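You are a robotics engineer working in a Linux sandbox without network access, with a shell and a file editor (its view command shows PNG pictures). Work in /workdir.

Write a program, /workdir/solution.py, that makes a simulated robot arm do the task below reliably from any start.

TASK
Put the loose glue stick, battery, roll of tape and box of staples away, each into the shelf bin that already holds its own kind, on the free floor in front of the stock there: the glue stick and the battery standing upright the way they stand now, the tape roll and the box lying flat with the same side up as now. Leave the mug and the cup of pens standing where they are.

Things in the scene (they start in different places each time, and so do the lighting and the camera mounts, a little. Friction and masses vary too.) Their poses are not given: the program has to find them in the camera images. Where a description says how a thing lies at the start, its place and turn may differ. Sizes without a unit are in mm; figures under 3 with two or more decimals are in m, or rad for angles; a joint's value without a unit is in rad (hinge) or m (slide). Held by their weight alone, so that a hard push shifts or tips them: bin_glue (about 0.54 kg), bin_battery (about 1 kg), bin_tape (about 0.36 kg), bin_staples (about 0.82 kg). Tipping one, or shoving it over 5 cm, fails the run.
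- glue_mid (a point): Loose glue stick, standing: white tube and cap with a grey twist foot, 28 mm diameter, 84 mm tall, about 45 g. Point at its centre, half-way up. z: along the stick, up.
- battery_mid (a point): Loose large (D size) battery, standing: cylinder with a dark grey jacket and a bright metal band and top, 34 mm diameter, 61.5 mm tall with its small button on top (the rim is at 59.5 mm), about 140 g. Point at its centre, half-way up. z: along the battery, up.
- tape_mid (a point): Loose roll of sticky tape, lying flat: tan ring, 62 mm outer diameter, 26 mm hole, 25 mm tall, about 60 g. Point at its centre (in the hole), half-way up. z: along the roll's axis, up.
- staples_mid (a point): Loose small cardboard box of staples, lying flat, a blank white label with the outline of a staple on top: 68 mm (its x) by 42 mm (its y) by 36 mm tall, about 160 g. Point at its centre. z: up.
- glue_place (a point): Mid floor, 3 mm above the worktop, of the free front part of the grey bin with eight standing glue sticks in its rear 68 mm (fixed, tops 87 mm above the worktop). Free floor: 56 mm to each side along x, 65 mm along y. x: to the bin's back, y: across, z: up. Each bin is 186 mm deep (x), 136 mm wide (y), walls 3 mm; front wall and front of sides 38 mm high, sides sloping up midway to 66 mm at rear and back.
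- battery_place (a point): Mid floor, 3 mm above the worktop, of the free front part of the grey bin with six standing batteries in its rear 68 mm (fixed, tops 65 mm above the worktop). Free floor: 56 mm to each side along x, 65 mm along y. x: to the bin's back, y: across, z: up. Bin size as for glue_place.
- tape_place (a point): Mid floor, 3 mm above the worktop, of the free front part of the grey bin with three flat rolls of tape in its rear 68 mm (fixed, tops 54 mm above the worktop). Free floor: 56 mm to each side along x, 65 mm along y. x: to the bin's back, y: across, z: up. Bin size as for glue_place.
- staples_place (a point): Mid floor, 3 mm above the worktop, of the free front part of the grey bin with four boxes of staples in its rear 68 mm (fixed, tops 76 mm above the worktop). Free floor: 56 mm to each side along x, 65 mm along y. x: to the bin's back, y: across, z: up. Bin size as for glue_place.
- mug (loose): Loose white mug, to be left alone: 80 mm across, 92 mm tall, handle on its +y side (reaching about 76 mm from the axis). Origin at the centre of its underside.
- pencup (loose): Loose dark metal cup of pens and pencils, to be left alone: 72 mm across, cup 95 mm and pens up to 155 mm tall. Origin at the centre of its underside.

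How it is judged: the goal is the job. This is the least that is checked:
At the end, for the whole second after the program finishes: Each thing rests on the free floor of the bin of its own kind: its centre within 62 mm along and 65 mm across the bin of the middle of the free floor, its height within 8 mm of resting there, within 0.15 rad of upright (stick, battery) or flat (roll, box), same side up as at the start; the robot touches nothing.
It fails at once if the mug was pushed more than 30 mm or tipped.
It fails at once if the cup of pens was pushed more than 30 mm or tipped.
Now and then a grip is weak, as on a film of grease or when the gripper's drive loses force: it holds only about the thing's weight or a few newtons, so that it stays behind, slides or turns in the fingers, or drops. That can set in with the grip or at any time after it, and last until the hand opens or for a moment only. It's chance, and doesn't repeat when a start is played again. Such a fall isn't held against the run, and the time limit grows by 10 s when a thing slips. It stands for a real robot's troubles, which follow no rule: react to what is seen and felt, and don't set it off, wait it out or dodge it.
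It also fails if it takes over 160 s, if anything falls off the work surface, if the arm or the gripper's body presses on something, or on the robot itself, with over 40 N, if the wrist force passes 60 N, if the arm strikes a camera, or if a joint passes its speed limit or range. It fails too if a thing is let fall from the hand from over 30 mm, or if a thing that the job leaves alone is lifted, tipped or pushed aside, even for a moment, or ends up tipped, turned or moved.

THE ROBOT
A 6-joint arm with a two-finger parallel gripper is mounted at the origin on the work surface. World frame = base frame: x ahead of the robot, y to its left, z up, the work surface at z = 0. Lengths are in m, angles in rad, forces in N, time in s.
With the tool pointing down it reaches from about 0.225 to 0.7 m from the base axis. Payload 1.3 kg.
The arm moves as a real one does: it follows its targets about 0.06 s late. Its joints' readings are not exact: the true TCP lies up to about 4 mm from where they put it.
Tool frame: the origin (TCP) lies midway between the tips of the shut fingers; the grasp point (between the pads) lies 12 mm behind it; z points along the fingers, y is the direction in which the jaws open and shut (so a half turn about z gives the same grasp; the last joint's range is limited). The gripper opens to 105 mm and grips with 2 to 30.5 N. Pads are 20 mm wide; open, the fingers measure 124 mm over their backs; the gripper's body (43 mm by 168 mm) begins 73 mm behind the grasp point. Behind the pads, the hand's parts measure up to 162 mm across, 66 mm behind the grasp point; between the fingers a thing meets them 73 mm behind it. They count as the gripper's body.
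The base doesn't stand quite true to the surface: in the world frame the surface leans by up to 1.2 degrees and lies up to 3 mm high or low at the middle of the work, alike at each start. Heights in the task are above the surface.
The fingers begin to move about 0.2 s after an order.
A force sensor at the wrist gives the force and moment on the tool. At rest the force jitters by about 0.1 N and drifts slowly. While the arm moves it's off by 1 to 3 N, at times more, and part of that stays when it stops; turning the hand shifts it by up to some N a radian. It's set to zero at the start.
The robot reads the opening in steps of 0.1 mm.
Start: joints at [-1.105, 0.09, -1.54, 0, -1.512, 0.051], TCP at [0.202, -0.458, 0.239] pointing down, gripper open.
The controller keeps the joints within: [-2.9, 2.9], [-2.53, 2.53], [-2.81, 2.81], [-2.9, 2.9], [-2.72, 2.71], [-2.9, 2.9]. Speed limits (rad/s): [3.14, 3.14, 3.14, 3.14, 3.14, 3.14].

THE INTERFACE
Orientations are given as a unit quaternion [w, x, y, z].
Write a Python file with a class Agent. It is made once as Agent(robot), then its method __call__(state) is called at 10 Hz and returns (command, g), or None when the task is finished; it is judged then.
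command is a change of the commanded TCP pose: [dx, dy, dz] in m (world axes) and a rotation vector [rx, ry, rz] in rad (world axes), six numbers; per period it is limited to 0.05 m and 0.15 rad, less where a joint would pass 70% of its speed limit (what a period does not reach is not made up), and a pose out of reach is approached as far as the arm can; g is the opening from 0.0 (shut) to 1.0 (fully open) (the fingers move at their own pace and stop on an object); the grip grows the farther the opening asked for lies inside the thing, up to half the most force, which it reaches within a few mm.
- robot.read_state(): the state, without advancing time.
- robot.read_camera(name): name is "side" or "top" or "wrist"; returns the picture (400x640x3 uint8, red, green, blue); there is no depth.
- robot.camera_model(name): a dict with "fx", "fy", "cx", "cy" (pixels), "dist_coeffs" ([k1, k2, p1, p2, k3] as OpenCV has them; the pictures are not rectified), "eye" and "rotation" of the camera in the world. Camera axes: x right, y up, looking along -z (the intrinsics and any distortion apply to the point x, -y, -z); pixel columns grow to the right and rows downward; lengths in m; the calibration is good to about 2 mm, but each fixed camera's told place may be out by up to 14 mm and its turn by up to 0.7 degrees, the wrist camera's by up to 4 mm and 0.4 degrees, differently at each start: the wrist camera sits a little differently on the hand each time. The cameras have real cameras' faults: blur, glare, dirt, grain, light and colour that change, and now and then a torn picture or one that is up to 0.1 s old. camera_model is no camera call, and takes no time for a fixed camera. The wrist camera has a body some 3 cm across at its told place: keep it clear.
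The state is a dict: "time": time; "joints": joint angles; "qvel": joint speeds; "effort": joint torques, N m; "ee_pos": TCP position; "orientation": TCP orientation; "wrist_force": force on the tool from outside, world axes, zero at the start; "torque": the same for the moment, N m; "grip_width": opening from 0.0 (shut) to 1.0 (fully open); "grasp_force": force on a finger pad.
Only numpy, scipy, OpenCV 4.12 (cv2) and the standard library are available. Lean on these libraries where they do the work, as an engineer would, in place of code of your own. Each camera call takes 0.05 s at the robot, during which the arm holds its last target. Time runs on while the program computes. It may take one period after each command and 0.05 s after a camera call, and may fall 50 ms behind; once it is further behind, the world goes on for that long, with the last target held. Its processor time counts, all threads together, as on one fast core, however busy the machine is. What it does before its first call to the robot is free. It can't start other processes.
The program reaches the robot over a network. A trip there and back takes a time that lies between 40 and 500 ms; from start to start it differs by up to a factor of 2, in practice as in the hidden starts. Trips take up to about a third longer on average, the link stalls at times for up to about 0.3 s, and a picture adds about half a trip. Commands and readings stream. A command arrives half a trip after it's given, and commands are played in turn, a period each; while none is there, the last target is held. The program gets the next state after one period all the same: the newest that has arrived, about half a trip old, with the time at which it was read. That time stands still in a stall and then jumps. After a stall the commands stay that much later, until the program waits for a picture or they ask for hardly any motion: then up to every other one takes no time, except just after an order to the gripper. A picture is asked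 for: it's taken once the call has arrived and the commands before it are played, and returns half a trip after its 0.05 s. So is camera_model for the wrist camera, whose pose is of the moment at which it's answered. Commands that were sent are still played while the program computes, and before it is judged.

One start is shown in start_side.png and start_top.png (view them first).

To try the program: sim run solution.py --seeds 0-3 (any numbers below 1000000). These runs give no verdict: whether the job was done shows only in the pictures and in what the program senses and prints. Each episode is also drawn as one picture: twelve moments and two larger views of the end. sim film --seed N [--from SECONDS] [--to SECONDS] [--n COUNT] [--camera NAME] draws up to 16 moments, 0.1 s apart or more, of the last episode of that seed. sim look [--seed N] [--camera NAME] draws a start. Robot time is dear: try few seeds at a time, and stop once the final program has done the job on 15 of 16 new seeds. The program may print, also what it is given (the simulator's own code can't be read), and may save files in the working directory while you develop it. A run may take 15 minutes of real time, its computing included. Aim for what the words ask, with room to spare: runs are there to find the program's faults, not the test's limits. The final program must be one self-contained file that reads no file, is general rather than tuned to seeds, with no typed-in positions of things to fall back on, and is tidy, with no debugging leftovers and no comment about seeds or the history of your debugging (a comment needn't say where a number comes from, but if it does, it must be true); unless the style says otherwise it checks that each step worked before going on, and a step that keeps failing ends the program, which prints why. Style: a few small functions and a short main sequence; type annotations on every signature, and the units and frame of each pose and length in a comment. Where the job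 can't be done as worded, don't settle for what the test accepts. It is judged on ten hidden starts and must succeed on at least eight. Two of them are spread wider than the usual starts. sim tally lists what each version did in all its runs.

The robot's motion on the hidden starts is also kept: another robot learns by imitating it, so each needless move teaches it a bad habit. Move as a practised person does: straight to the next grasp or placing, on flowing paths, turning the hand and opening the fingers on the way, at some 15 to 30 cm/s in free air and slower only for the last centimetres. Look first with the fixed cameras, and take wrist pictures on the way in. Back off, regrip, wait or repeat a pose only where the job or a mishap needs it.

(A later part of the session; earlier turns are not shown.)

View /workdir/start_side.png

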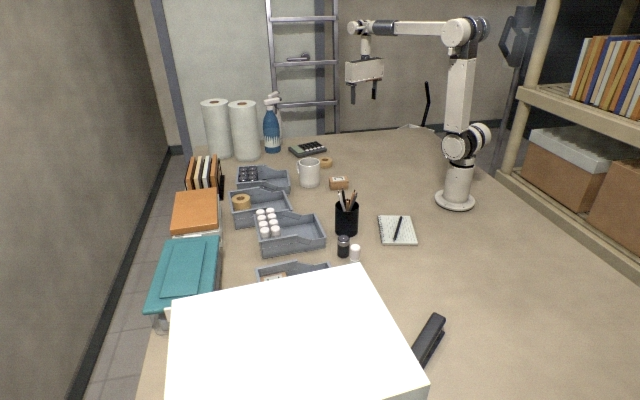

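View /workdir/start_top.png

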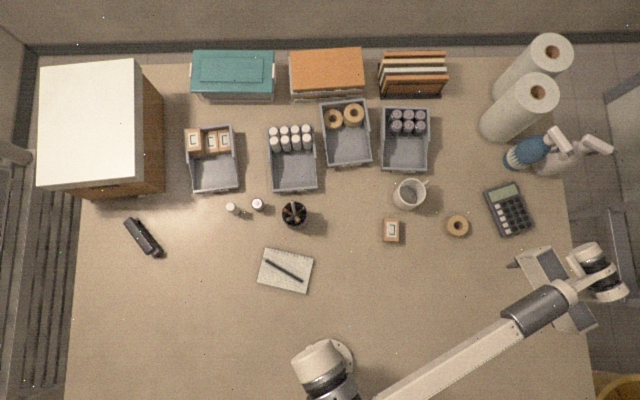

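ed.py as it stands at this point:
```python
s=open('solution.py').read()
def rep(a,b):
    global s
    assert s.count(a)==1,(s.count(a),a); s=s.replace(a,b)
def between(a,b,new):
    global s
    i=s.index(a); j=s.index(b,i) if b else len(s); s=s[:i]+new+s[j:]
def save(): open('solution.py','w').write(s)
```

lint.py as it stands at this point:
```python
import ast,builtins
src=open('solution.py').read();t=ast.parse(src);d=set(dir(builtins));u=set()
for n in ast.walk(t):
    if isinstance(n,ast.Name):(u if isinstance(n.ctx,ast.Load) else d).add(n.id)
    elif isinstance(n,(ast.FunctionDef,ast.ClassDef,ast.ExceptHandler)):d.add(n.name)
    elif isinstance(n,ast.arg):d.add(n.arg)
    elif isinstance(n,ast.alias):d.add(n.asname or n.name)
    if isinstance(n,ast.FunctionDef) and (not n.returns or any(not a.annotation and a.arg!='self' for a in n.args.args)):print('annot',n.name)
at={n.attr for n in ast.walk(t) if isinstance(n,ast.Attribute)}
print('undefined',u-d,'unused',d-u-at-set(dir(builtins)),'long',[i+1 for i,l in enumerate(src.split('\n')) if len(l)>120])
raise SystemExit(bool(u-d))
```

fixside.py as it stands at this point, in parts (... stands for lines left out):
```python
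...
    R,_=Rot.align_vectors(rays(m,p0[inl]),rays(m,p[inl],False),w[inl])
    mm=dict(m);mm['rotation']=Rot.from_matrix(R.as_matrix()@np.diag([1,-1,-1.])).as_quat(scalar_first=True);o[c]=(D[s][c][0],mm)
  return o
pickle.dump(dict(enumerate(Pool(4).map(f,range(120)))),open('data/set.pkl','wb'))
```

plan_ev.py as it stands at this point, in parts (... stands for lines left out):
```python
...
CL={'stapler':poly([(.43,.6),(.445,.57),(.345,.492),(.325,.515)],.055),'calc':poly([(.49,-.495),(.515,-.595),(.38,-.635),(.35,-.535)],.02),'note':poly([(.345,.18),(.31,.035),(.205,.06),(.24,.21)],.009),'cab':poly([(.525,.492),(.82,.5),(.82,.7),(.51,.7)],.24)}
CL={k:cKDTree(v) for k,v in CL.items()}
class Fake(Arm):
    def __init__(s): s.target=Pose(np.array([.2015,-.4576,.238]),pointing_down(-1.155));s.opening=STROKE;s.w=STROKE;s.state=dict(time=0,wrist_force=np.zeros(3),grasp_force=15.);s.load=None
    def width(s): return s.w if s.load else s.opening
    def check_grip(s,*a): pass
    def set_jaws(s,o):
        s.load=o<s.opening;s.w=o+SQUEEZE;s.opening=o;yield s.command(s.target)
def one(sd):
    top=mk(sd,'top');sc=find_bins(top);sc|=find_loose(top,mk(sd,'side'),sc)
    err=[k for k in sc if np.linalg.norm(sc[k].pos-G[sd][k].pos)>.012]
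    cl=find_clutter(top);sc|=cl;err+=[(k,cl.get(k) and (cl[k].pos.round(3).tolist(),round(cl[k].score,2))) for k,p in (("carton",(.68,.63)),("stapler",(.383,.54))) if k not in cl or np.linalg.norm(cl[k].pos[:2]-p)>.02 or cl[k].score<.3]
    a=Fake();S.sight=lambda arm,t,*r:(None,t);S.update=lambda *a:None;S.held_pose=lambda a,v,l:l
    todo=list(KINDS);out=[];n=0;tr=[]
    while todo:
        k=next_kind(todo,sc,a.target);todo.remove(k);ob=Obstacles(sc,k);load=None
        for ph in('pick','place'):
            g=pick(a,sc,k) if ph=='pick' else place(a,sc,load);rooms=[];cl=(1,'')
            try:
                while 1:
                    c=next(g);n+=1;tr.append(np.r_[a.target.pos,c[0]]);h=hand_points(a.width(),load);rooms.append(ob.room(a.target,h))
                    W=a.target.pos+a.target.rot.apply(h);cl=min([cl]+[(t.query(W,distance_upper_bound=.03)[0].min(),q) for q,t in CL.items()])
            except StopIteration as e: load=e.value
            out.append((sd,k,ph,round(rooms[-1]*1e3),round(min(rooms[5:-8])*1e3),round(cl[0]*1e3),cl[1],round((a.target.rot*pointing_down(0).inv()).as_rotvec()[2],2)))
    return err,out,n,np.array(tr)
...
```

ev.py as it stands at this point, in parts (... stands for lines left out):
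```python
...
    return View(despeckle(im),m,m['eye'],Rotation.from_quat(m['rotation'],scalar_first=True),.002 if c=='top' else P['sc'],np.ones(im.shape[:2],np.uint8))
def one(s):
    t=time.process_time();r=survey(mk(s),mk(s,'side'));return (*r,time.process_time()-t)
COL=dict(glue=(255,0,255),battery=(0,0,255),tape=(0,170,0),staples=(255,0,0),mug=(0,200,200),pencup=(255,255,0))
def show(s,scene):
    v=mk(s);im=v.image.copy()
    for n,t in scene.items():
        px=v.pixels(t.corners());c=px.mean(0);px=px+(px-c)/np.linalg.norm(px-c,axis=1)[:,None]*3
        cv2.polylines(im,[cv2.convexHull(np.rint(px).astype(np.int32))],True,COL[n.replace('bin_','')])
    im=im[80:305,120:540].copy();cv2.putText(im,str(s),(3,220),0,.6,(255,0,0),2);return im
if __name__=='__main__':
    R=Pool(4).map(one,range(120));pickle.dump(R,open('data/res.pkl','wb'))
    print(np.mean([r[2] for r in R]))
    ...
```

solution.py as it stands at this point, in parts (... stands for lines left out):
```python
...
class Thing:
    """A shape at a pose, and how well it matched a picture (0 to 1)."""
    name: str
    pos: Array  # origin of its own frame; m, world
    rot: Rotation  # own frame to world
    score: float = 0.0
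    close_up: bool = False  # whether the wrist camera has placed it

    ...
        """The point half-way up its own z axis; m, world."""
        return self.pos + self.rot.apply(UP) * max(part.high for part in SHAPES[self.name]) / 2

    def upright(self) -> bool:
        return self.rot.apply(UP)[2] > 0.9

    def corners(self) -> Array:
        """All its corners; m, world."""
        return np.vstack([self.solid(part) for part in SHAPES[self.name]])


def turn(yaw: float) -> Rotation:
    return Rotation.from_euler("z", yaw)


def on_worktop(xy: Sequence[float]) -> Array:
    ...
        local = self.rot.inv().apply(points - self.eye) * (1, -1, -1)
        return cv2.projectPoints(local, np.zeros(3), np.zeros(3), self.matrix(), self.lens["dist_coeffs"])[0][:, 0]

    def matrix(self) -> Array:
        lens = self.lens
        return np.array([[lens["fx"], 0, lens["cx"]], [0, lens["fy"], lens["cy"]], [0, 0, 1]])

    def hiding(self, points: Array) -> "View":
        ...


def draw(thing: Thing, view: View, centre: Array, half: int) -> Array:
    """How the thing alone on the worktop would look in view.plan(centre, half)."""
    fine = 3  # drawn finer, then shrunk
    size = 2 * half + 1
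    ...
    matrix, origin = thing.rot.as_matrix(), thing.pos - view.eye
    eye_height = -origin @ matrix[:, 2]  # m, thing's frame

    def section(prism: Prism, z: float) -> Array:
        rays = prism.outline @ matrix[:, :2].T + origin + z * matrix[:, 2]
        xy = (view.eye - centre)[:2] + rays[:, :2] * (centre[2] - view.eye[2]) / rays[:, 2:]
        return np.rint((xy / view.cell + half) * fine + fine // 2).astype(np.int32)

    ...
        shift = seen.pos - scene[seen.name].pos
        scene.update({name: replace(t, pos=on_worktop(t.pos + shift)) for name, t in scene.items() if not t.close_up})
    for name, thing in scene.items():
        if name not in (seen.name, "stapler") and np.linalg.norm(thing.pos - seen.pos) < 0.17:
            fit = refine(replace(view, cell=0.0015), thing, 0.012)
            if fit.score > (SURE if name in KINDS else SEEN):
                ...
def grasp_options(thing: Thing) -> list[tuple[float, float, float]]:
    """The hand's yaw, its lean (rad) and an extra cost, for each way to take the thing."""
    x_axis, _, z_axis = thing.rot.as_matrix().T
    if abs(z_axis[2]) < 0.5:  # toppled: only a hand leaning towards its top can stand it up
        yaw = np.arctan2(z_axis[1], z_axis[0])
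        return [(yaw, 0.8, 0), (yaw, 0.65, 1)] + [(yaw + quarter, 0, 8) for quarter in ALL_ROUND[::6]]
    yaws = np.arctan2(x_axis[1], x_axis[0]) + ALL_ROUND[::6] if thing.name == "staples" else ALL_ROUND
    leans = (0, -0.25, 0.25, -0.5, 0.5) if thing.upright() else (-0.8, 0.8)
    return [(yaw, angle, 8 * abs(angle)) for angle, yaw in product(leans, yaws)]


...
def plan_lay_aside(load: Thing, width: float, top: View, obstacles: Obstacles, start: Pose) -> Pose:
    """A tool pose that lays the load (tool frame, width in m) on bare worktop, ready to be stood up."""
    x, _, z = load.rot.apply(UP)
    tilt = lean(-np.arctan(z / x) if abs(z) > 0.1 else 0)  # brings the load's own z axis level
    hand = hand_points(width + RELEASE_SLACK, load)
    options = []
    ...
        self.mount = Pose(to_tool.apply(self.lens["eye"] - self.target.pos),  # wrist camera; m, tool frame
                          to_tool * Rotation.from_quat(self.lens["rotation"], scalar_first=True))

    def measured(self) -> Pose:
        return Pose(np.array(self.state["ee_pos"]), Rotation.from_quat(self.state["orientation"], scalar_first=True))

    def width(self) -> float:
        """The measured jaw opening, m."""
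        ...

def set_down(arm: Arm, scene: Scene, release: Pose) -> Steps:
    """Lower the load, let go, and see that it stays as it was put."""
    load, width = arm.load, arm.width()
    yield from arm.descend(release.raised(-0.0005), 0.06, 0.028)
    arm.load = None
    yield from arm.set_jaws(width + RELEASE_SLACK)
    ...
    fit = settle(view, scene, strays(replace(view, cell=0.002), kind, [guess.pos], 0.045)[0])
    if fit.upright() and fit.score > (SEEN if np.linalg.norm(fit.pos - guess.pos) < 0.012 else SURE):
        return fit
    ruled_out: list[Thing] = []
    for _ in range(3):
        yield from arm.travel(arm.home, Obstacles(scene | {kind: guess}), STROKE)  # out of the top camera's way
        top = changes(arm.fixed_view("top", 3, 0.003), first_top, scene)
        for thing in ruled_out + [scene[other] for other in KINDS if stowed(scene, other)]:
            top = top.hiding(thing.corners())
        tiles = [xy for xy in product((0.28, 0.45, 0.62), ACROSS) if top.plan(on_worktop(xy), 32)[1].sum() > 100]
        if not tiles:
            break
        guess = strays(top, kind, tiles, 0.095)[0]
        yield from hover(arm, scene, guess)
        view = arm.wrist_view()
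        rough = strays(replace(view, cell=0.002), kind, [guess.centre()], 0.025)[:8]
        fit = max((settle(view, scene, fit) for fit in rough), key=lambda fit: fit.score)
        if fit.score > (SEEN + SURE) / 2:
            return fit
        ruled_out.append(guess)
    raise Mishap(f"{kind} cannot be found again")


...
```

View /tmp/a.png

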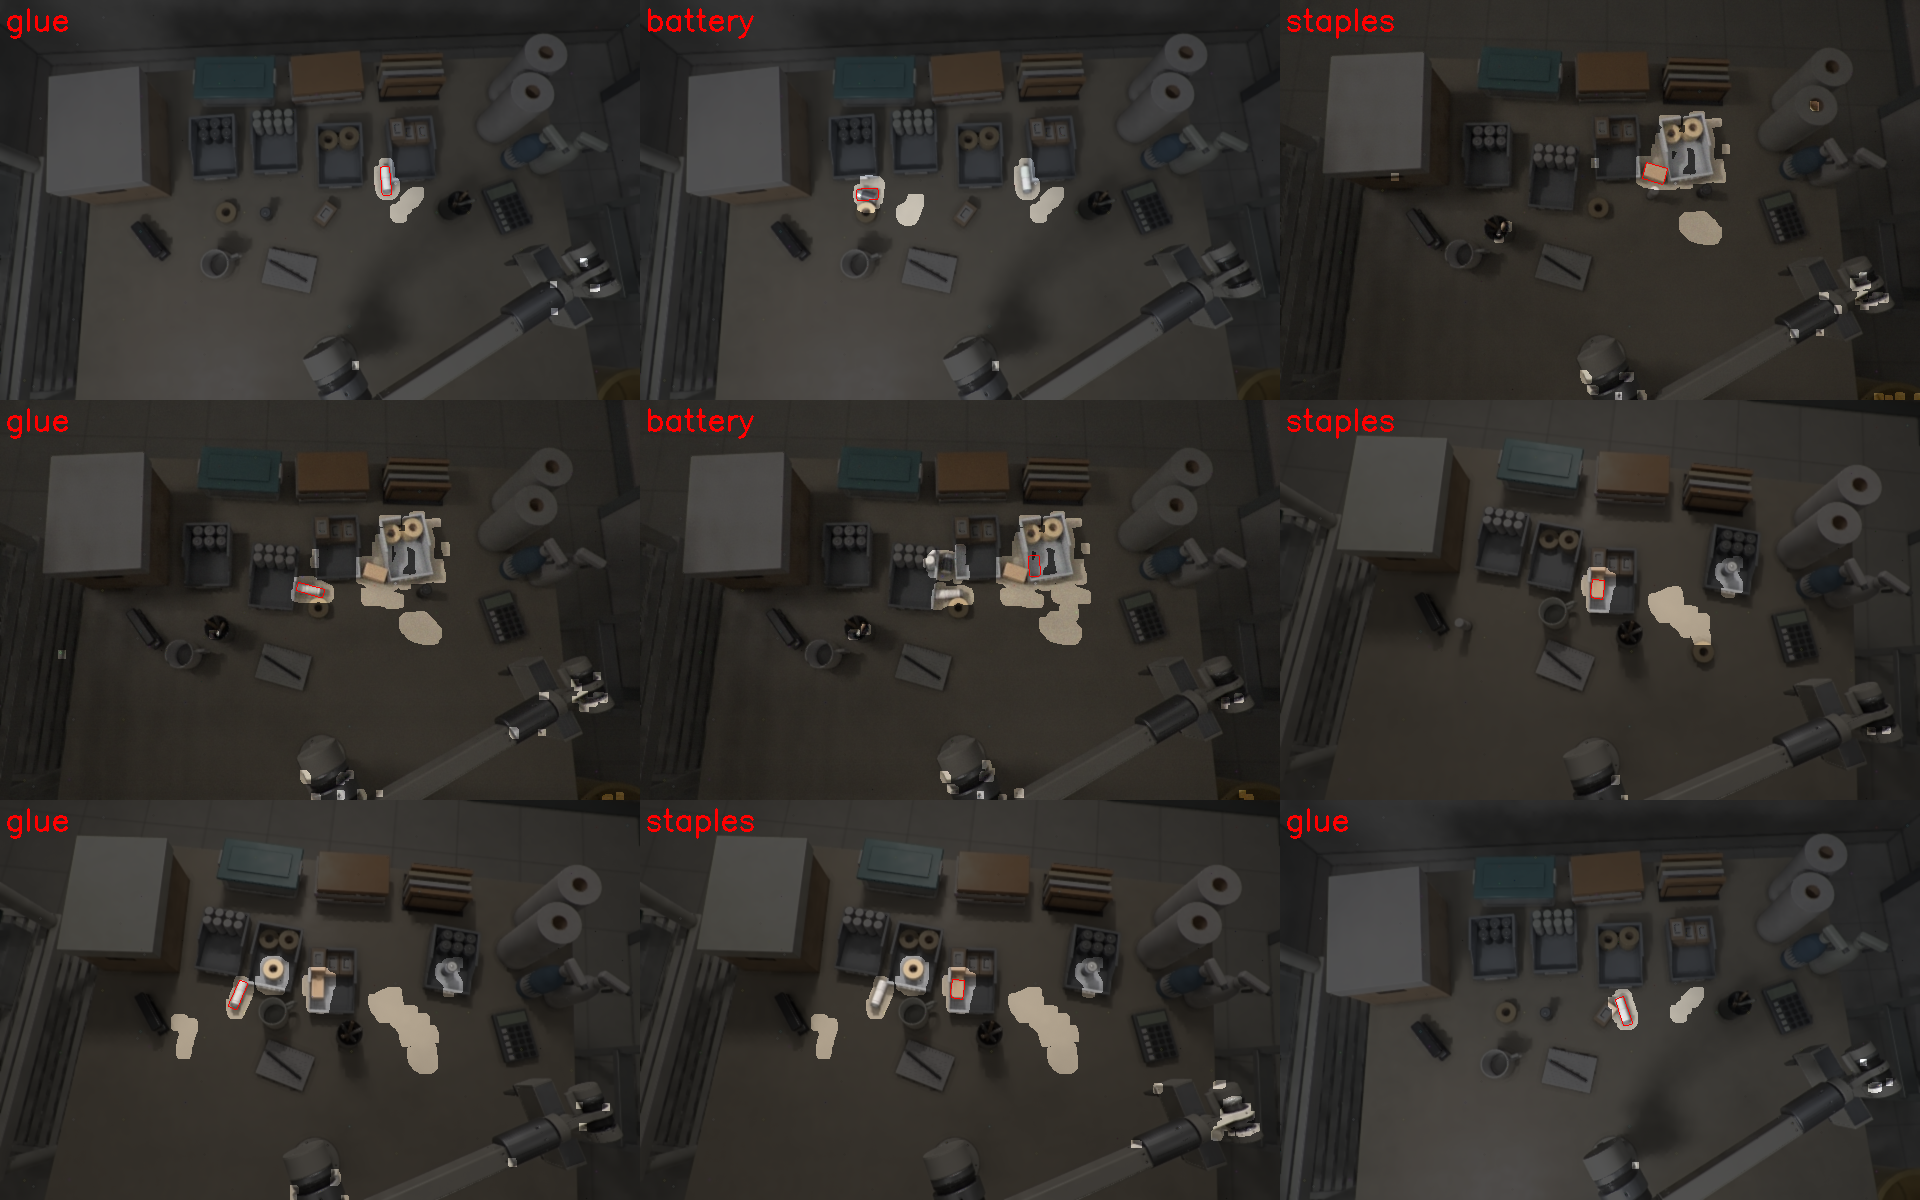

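```bash
cd /workdir; python3 - <<'E'
from ed import *
between("    load, width = arm.load, arm.width()\n    yield from arm.descend","def place",'''    put, width = release.holding(arm.load), arm.width()
    slide = put.corners()[:, 2].max() - release.pos[2]  # how far it can have slid down in the fingers, m
    yield from arm.descend(release.raised(-0.0005), 0.06, slide)
    arm.load = None
    yield from arm.set_jaws(width + RELEASE_SLACK)
    score = SURE if put.name == "staples" and put.upright() else SEEN  # the label must show
    scene[put.name] = sight(arm, put, 0.012, score)[1]


''')
rep('(seen.name, "stapler")','(seen.name, "stapler", "carton")')
rep("    def upright(self) -> bool:\n","    def upright(self) -> bool:\n        \"\"\"Whether its own z axis points up.\"\"\"\n")
rep("def turn(yaw: float) -> Rotation:\n","def turn(yaw: float) -> Rotation:\n    \"\"\"A turn by yaw (rad) about z.\"\"\"\n")
rep("    def matrix(self) -> Array:\n","    def matrix(self) -> Array:\n        \"\"\"The camera matrix, in pixels.\"\"\"\n")
rep("    def measured(self) -> Pose:\n","    def measured(self) -> Pose:\n        \"\"\"The tool's pose as last read; m, world.\"\"\"\n")
rep("in view.plan(centre, half).","in view.plan(centre, half); centre in m, world.")
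rep("    def section(prism: Prism, z: float) -> Array:\n","    def section(prism: Prism, z: float) -> Array:\n        \"\"\"Canvas pixels of the outline at height z (m, thing's frame).\"\"\"\n")
rep("    pos: Array  # origin of its own frame; m, world\n    rot: Rotation  # own frame to world\n","    pos: Array  # origin of its own frame; m, world (tool frame for a load)\n    rot: Rotation  # own frame to world (to the tool frame for a load)\n")
rep("        yield from arm.travel(arm.home, Obstacles(scene | {kind: guess}), STROKE)  # out of the top camera's way\n        top = changes(arm.fixed_view(\"top\", 3, 0.003), first_top, scene)\n        for thing in ruled_out + [scene[other] for other in KINDS if stowed(scene, other)]:\n            top = top.hiding(thing.corners())\n","")
rep("    ruled_out: list[Thing] = []\n","""    yield from arm.travel(arm.home, Obstacles(scene | {kind: guess}), STROKE)  # out of the top camera's way
    top = changes(arm.fixed_view("top", 3, 0.003), first_top, scene)
    for other in KINDS:
        if stowed(scene, other):
            top = top.hiding(scene[other].corners())
""")
rep("        ruled_out.append(guess)\n","        top = top.hiding(guess.corners())\n")
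rep("[guess.centre()], 0.025)","[guess.centre()], 0.035)")
rep("    if abs(z_axis[2]) < 0.5:  # toppled: only a hand leaning towards its top can stand it up","    if abs(z_axis[2]) < 0.5:  # toppled: only a hand leaning towards its top can stand it up")
rep("else (-0.8, 0.8)\n    return [(yaw, angle, 8 * abs(angle)) for angle, yaw in product(leans, yaws)]","else (-0.8, 0.8, 0)\n    return [(yaw, angle, 8 * abs(abs(angle) - abs(leans[0]))) for angle, yaw in product(leans, yaws)]")
rep("if abs(z) > 0.1 else 0)  # brings the load's own z axis level","if abs(x * z) > 0.1 else 0)  # rolls an upturned load onto its side")
save()
E
python3 lint.py; awk 'length>120' solution.py
for s in $(seq 200 271); do for c in top side; do p=$(sim look --seed $s --camera $c | awk '/picture/{print $2}'); mv $p looks/${c}_$s.png; done; done
sed "s/^def E/D.update({s:{c:(cv2.imread(f'looks\/{c}_{s}.png')[:,:,::-1].copy(),0) for c in ('top','side')} for s in range(200,272)})\ndef E/; s/range(120)))),open('data\/set.pkl'/range(200,272)))),open('data\/set2.pkl'/" fixside.py > fs2.py; python3 fs2.py
python3 - <<'E'
s=open('plan_ev.py').read()
for a,b in [("set.pkl","set2.pkl"),("range(120)","range(72)"),("err=[k for k in sc if np.linalg.norm(sc[k].pos-G[sd][k].pos)>.012]","err=[];show(sd,top,sc)"),
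("s.load=None","s.load=None;s.sh=False"),("s.w if s.load else","s.w if s.sh else"),("s.load=o<s.opening","s.sh=o<s.opening"),("place(a,sc,load)","place(a,sc)"),("load=e.value","load=a.load"),
("S.update=lambda *a:None","S.update=lambda *a:None;S.refine=lambda v,t,r:t"),
("def one(","""COL=dict(glue=(255,0,255),battery=(0,0,255),tape=(0,170,0),staples=(255,0,0),mug=(0,200,200),pencup=(255,255,0))
def show(s,v,scene):
    im=v.image.copy()
    for n,t in scene.items():
        px=v.pixels(t.corners());c=px.mean(0);px=px+(px-c)/np.linalg.norm(px-c,axis=1)[:,None]*3
        cv2.polylines(im,[cv2.convexHull(np.rint(px).astype(np.int32))],True,COL[n.replace('bin_','')])
    im=im[80:305,120:540].copy();cv2.putText(im,str(s+200),(3,220),0,.6,(255,0,0),2);cv2.imwrite(f'/tmp/d{s}.png',im[:,:,::-1])
def one(""")]:
    assert a in s,a;s=s.replace(a,b)
s+='''    for k in range(3):
        im=[cv2.imread(f'/tmp/d{s}.png') for s in range(k*24,k*24+24)]
        cv2.imwrite(f'/tmp/m{k}.png',np.vstack([np.hstack(im[i*4:i*4+4]) for i in range(6)]))
'''
open('pe2.py','w').write(s)
E
OPENBLAS_NUM_THREADS=1 python3 pe2.py
```

View /tmp/m0.png

View /tmp/m1.png

View /tmp/m2.png

```text
undefined set() unused {'__init__', '__call__', 'Agent', '_'} long [508]
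    slope = np.arcsin(wrist[2] / stretch) - np.arccos((FOREARM**2 + stretch**2 - UPPER_ARM**2) / (2 * FOREARM * stretch))
percep [(20, [('carton', ([0.672, 0.606, -0.003], 0.6))]), (23, [('stapler', ([0.38, 0.52, -0.002], 0.61))])] steps 266.27777777777777
end [10. 14. 20. 24.]
   7 staples pick 10 10 21 cab -1.31
   12 battery pick 10 10 1000  -0.52
   12 staples place 10 18 1000  0.03
   18 staples place 10 18 1000  0.03
   19 staples place 10 12 1000  -0.05
   25 staples place 10 18 1000  0.0
   36 staples place 10 18 1000  0.05
   40 staples pick 10 10 1000  -0.79
   41 staples place 10 18 1000  0.08
   42 battery pick 10 10 19 cab -0.26
   46 staples place 10 16 1000  0.11
   52 staples place 10 18 1000  0.08
transit [10. 14. 20. 22.]
   25 tape pick 24 8 1000  -0.52
   42 battery place 24 8 18 cab -0.37
   7 staples pick 10 10 21 cab -1.31
   7 staples place 20 10 20 cab -0.05
   12 battery pick 10 10 1000  -0.52
   31 tape pick 24 10 1000  0.0
   32 staples pick 16 10 1000  -1.31
   40 staples pick 10 10 1000  -0.79
   40 staples place 18 10 1000  -0.13
   42 battery pick 10 10 19 cab -0.26
   64 battery place 24 10 1000  -0.79
   19 staples place 10 12 1000  -0.05
clutter [  22.5 1000.  1000.  1000. ]
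   39 glue place 24 24 4 note 0.11
   42 battery place 24 8 18 cab -0.37
   42 battery pick 10 10 19 cab -0.26
   50 tape pick 24 18 19 cab -0.26
   7 staples place 20 10 20 cab -0.05
   7 staples pick 10 10 21 cab -1.31
   51 tape pick 24 20 23 note 0.0
   24 staples place 20 18 24 cab 0.03
   34 glue place 24 24 25 note -0.03
   47 tape pick 22 12 25 cab -1.57
   47 tape place 16 22 25 cab -0.63
   70 staples place 14 14 26 cab 1.54
max step 0.02799872061819485 0.11986448501895414 r 0.727707838968261 z 0.2627355642811092
yaw [array([0.  , 0.79, 1.31, 2.09]), array([0.11, 0.49, 0.63, 1.68])]
```

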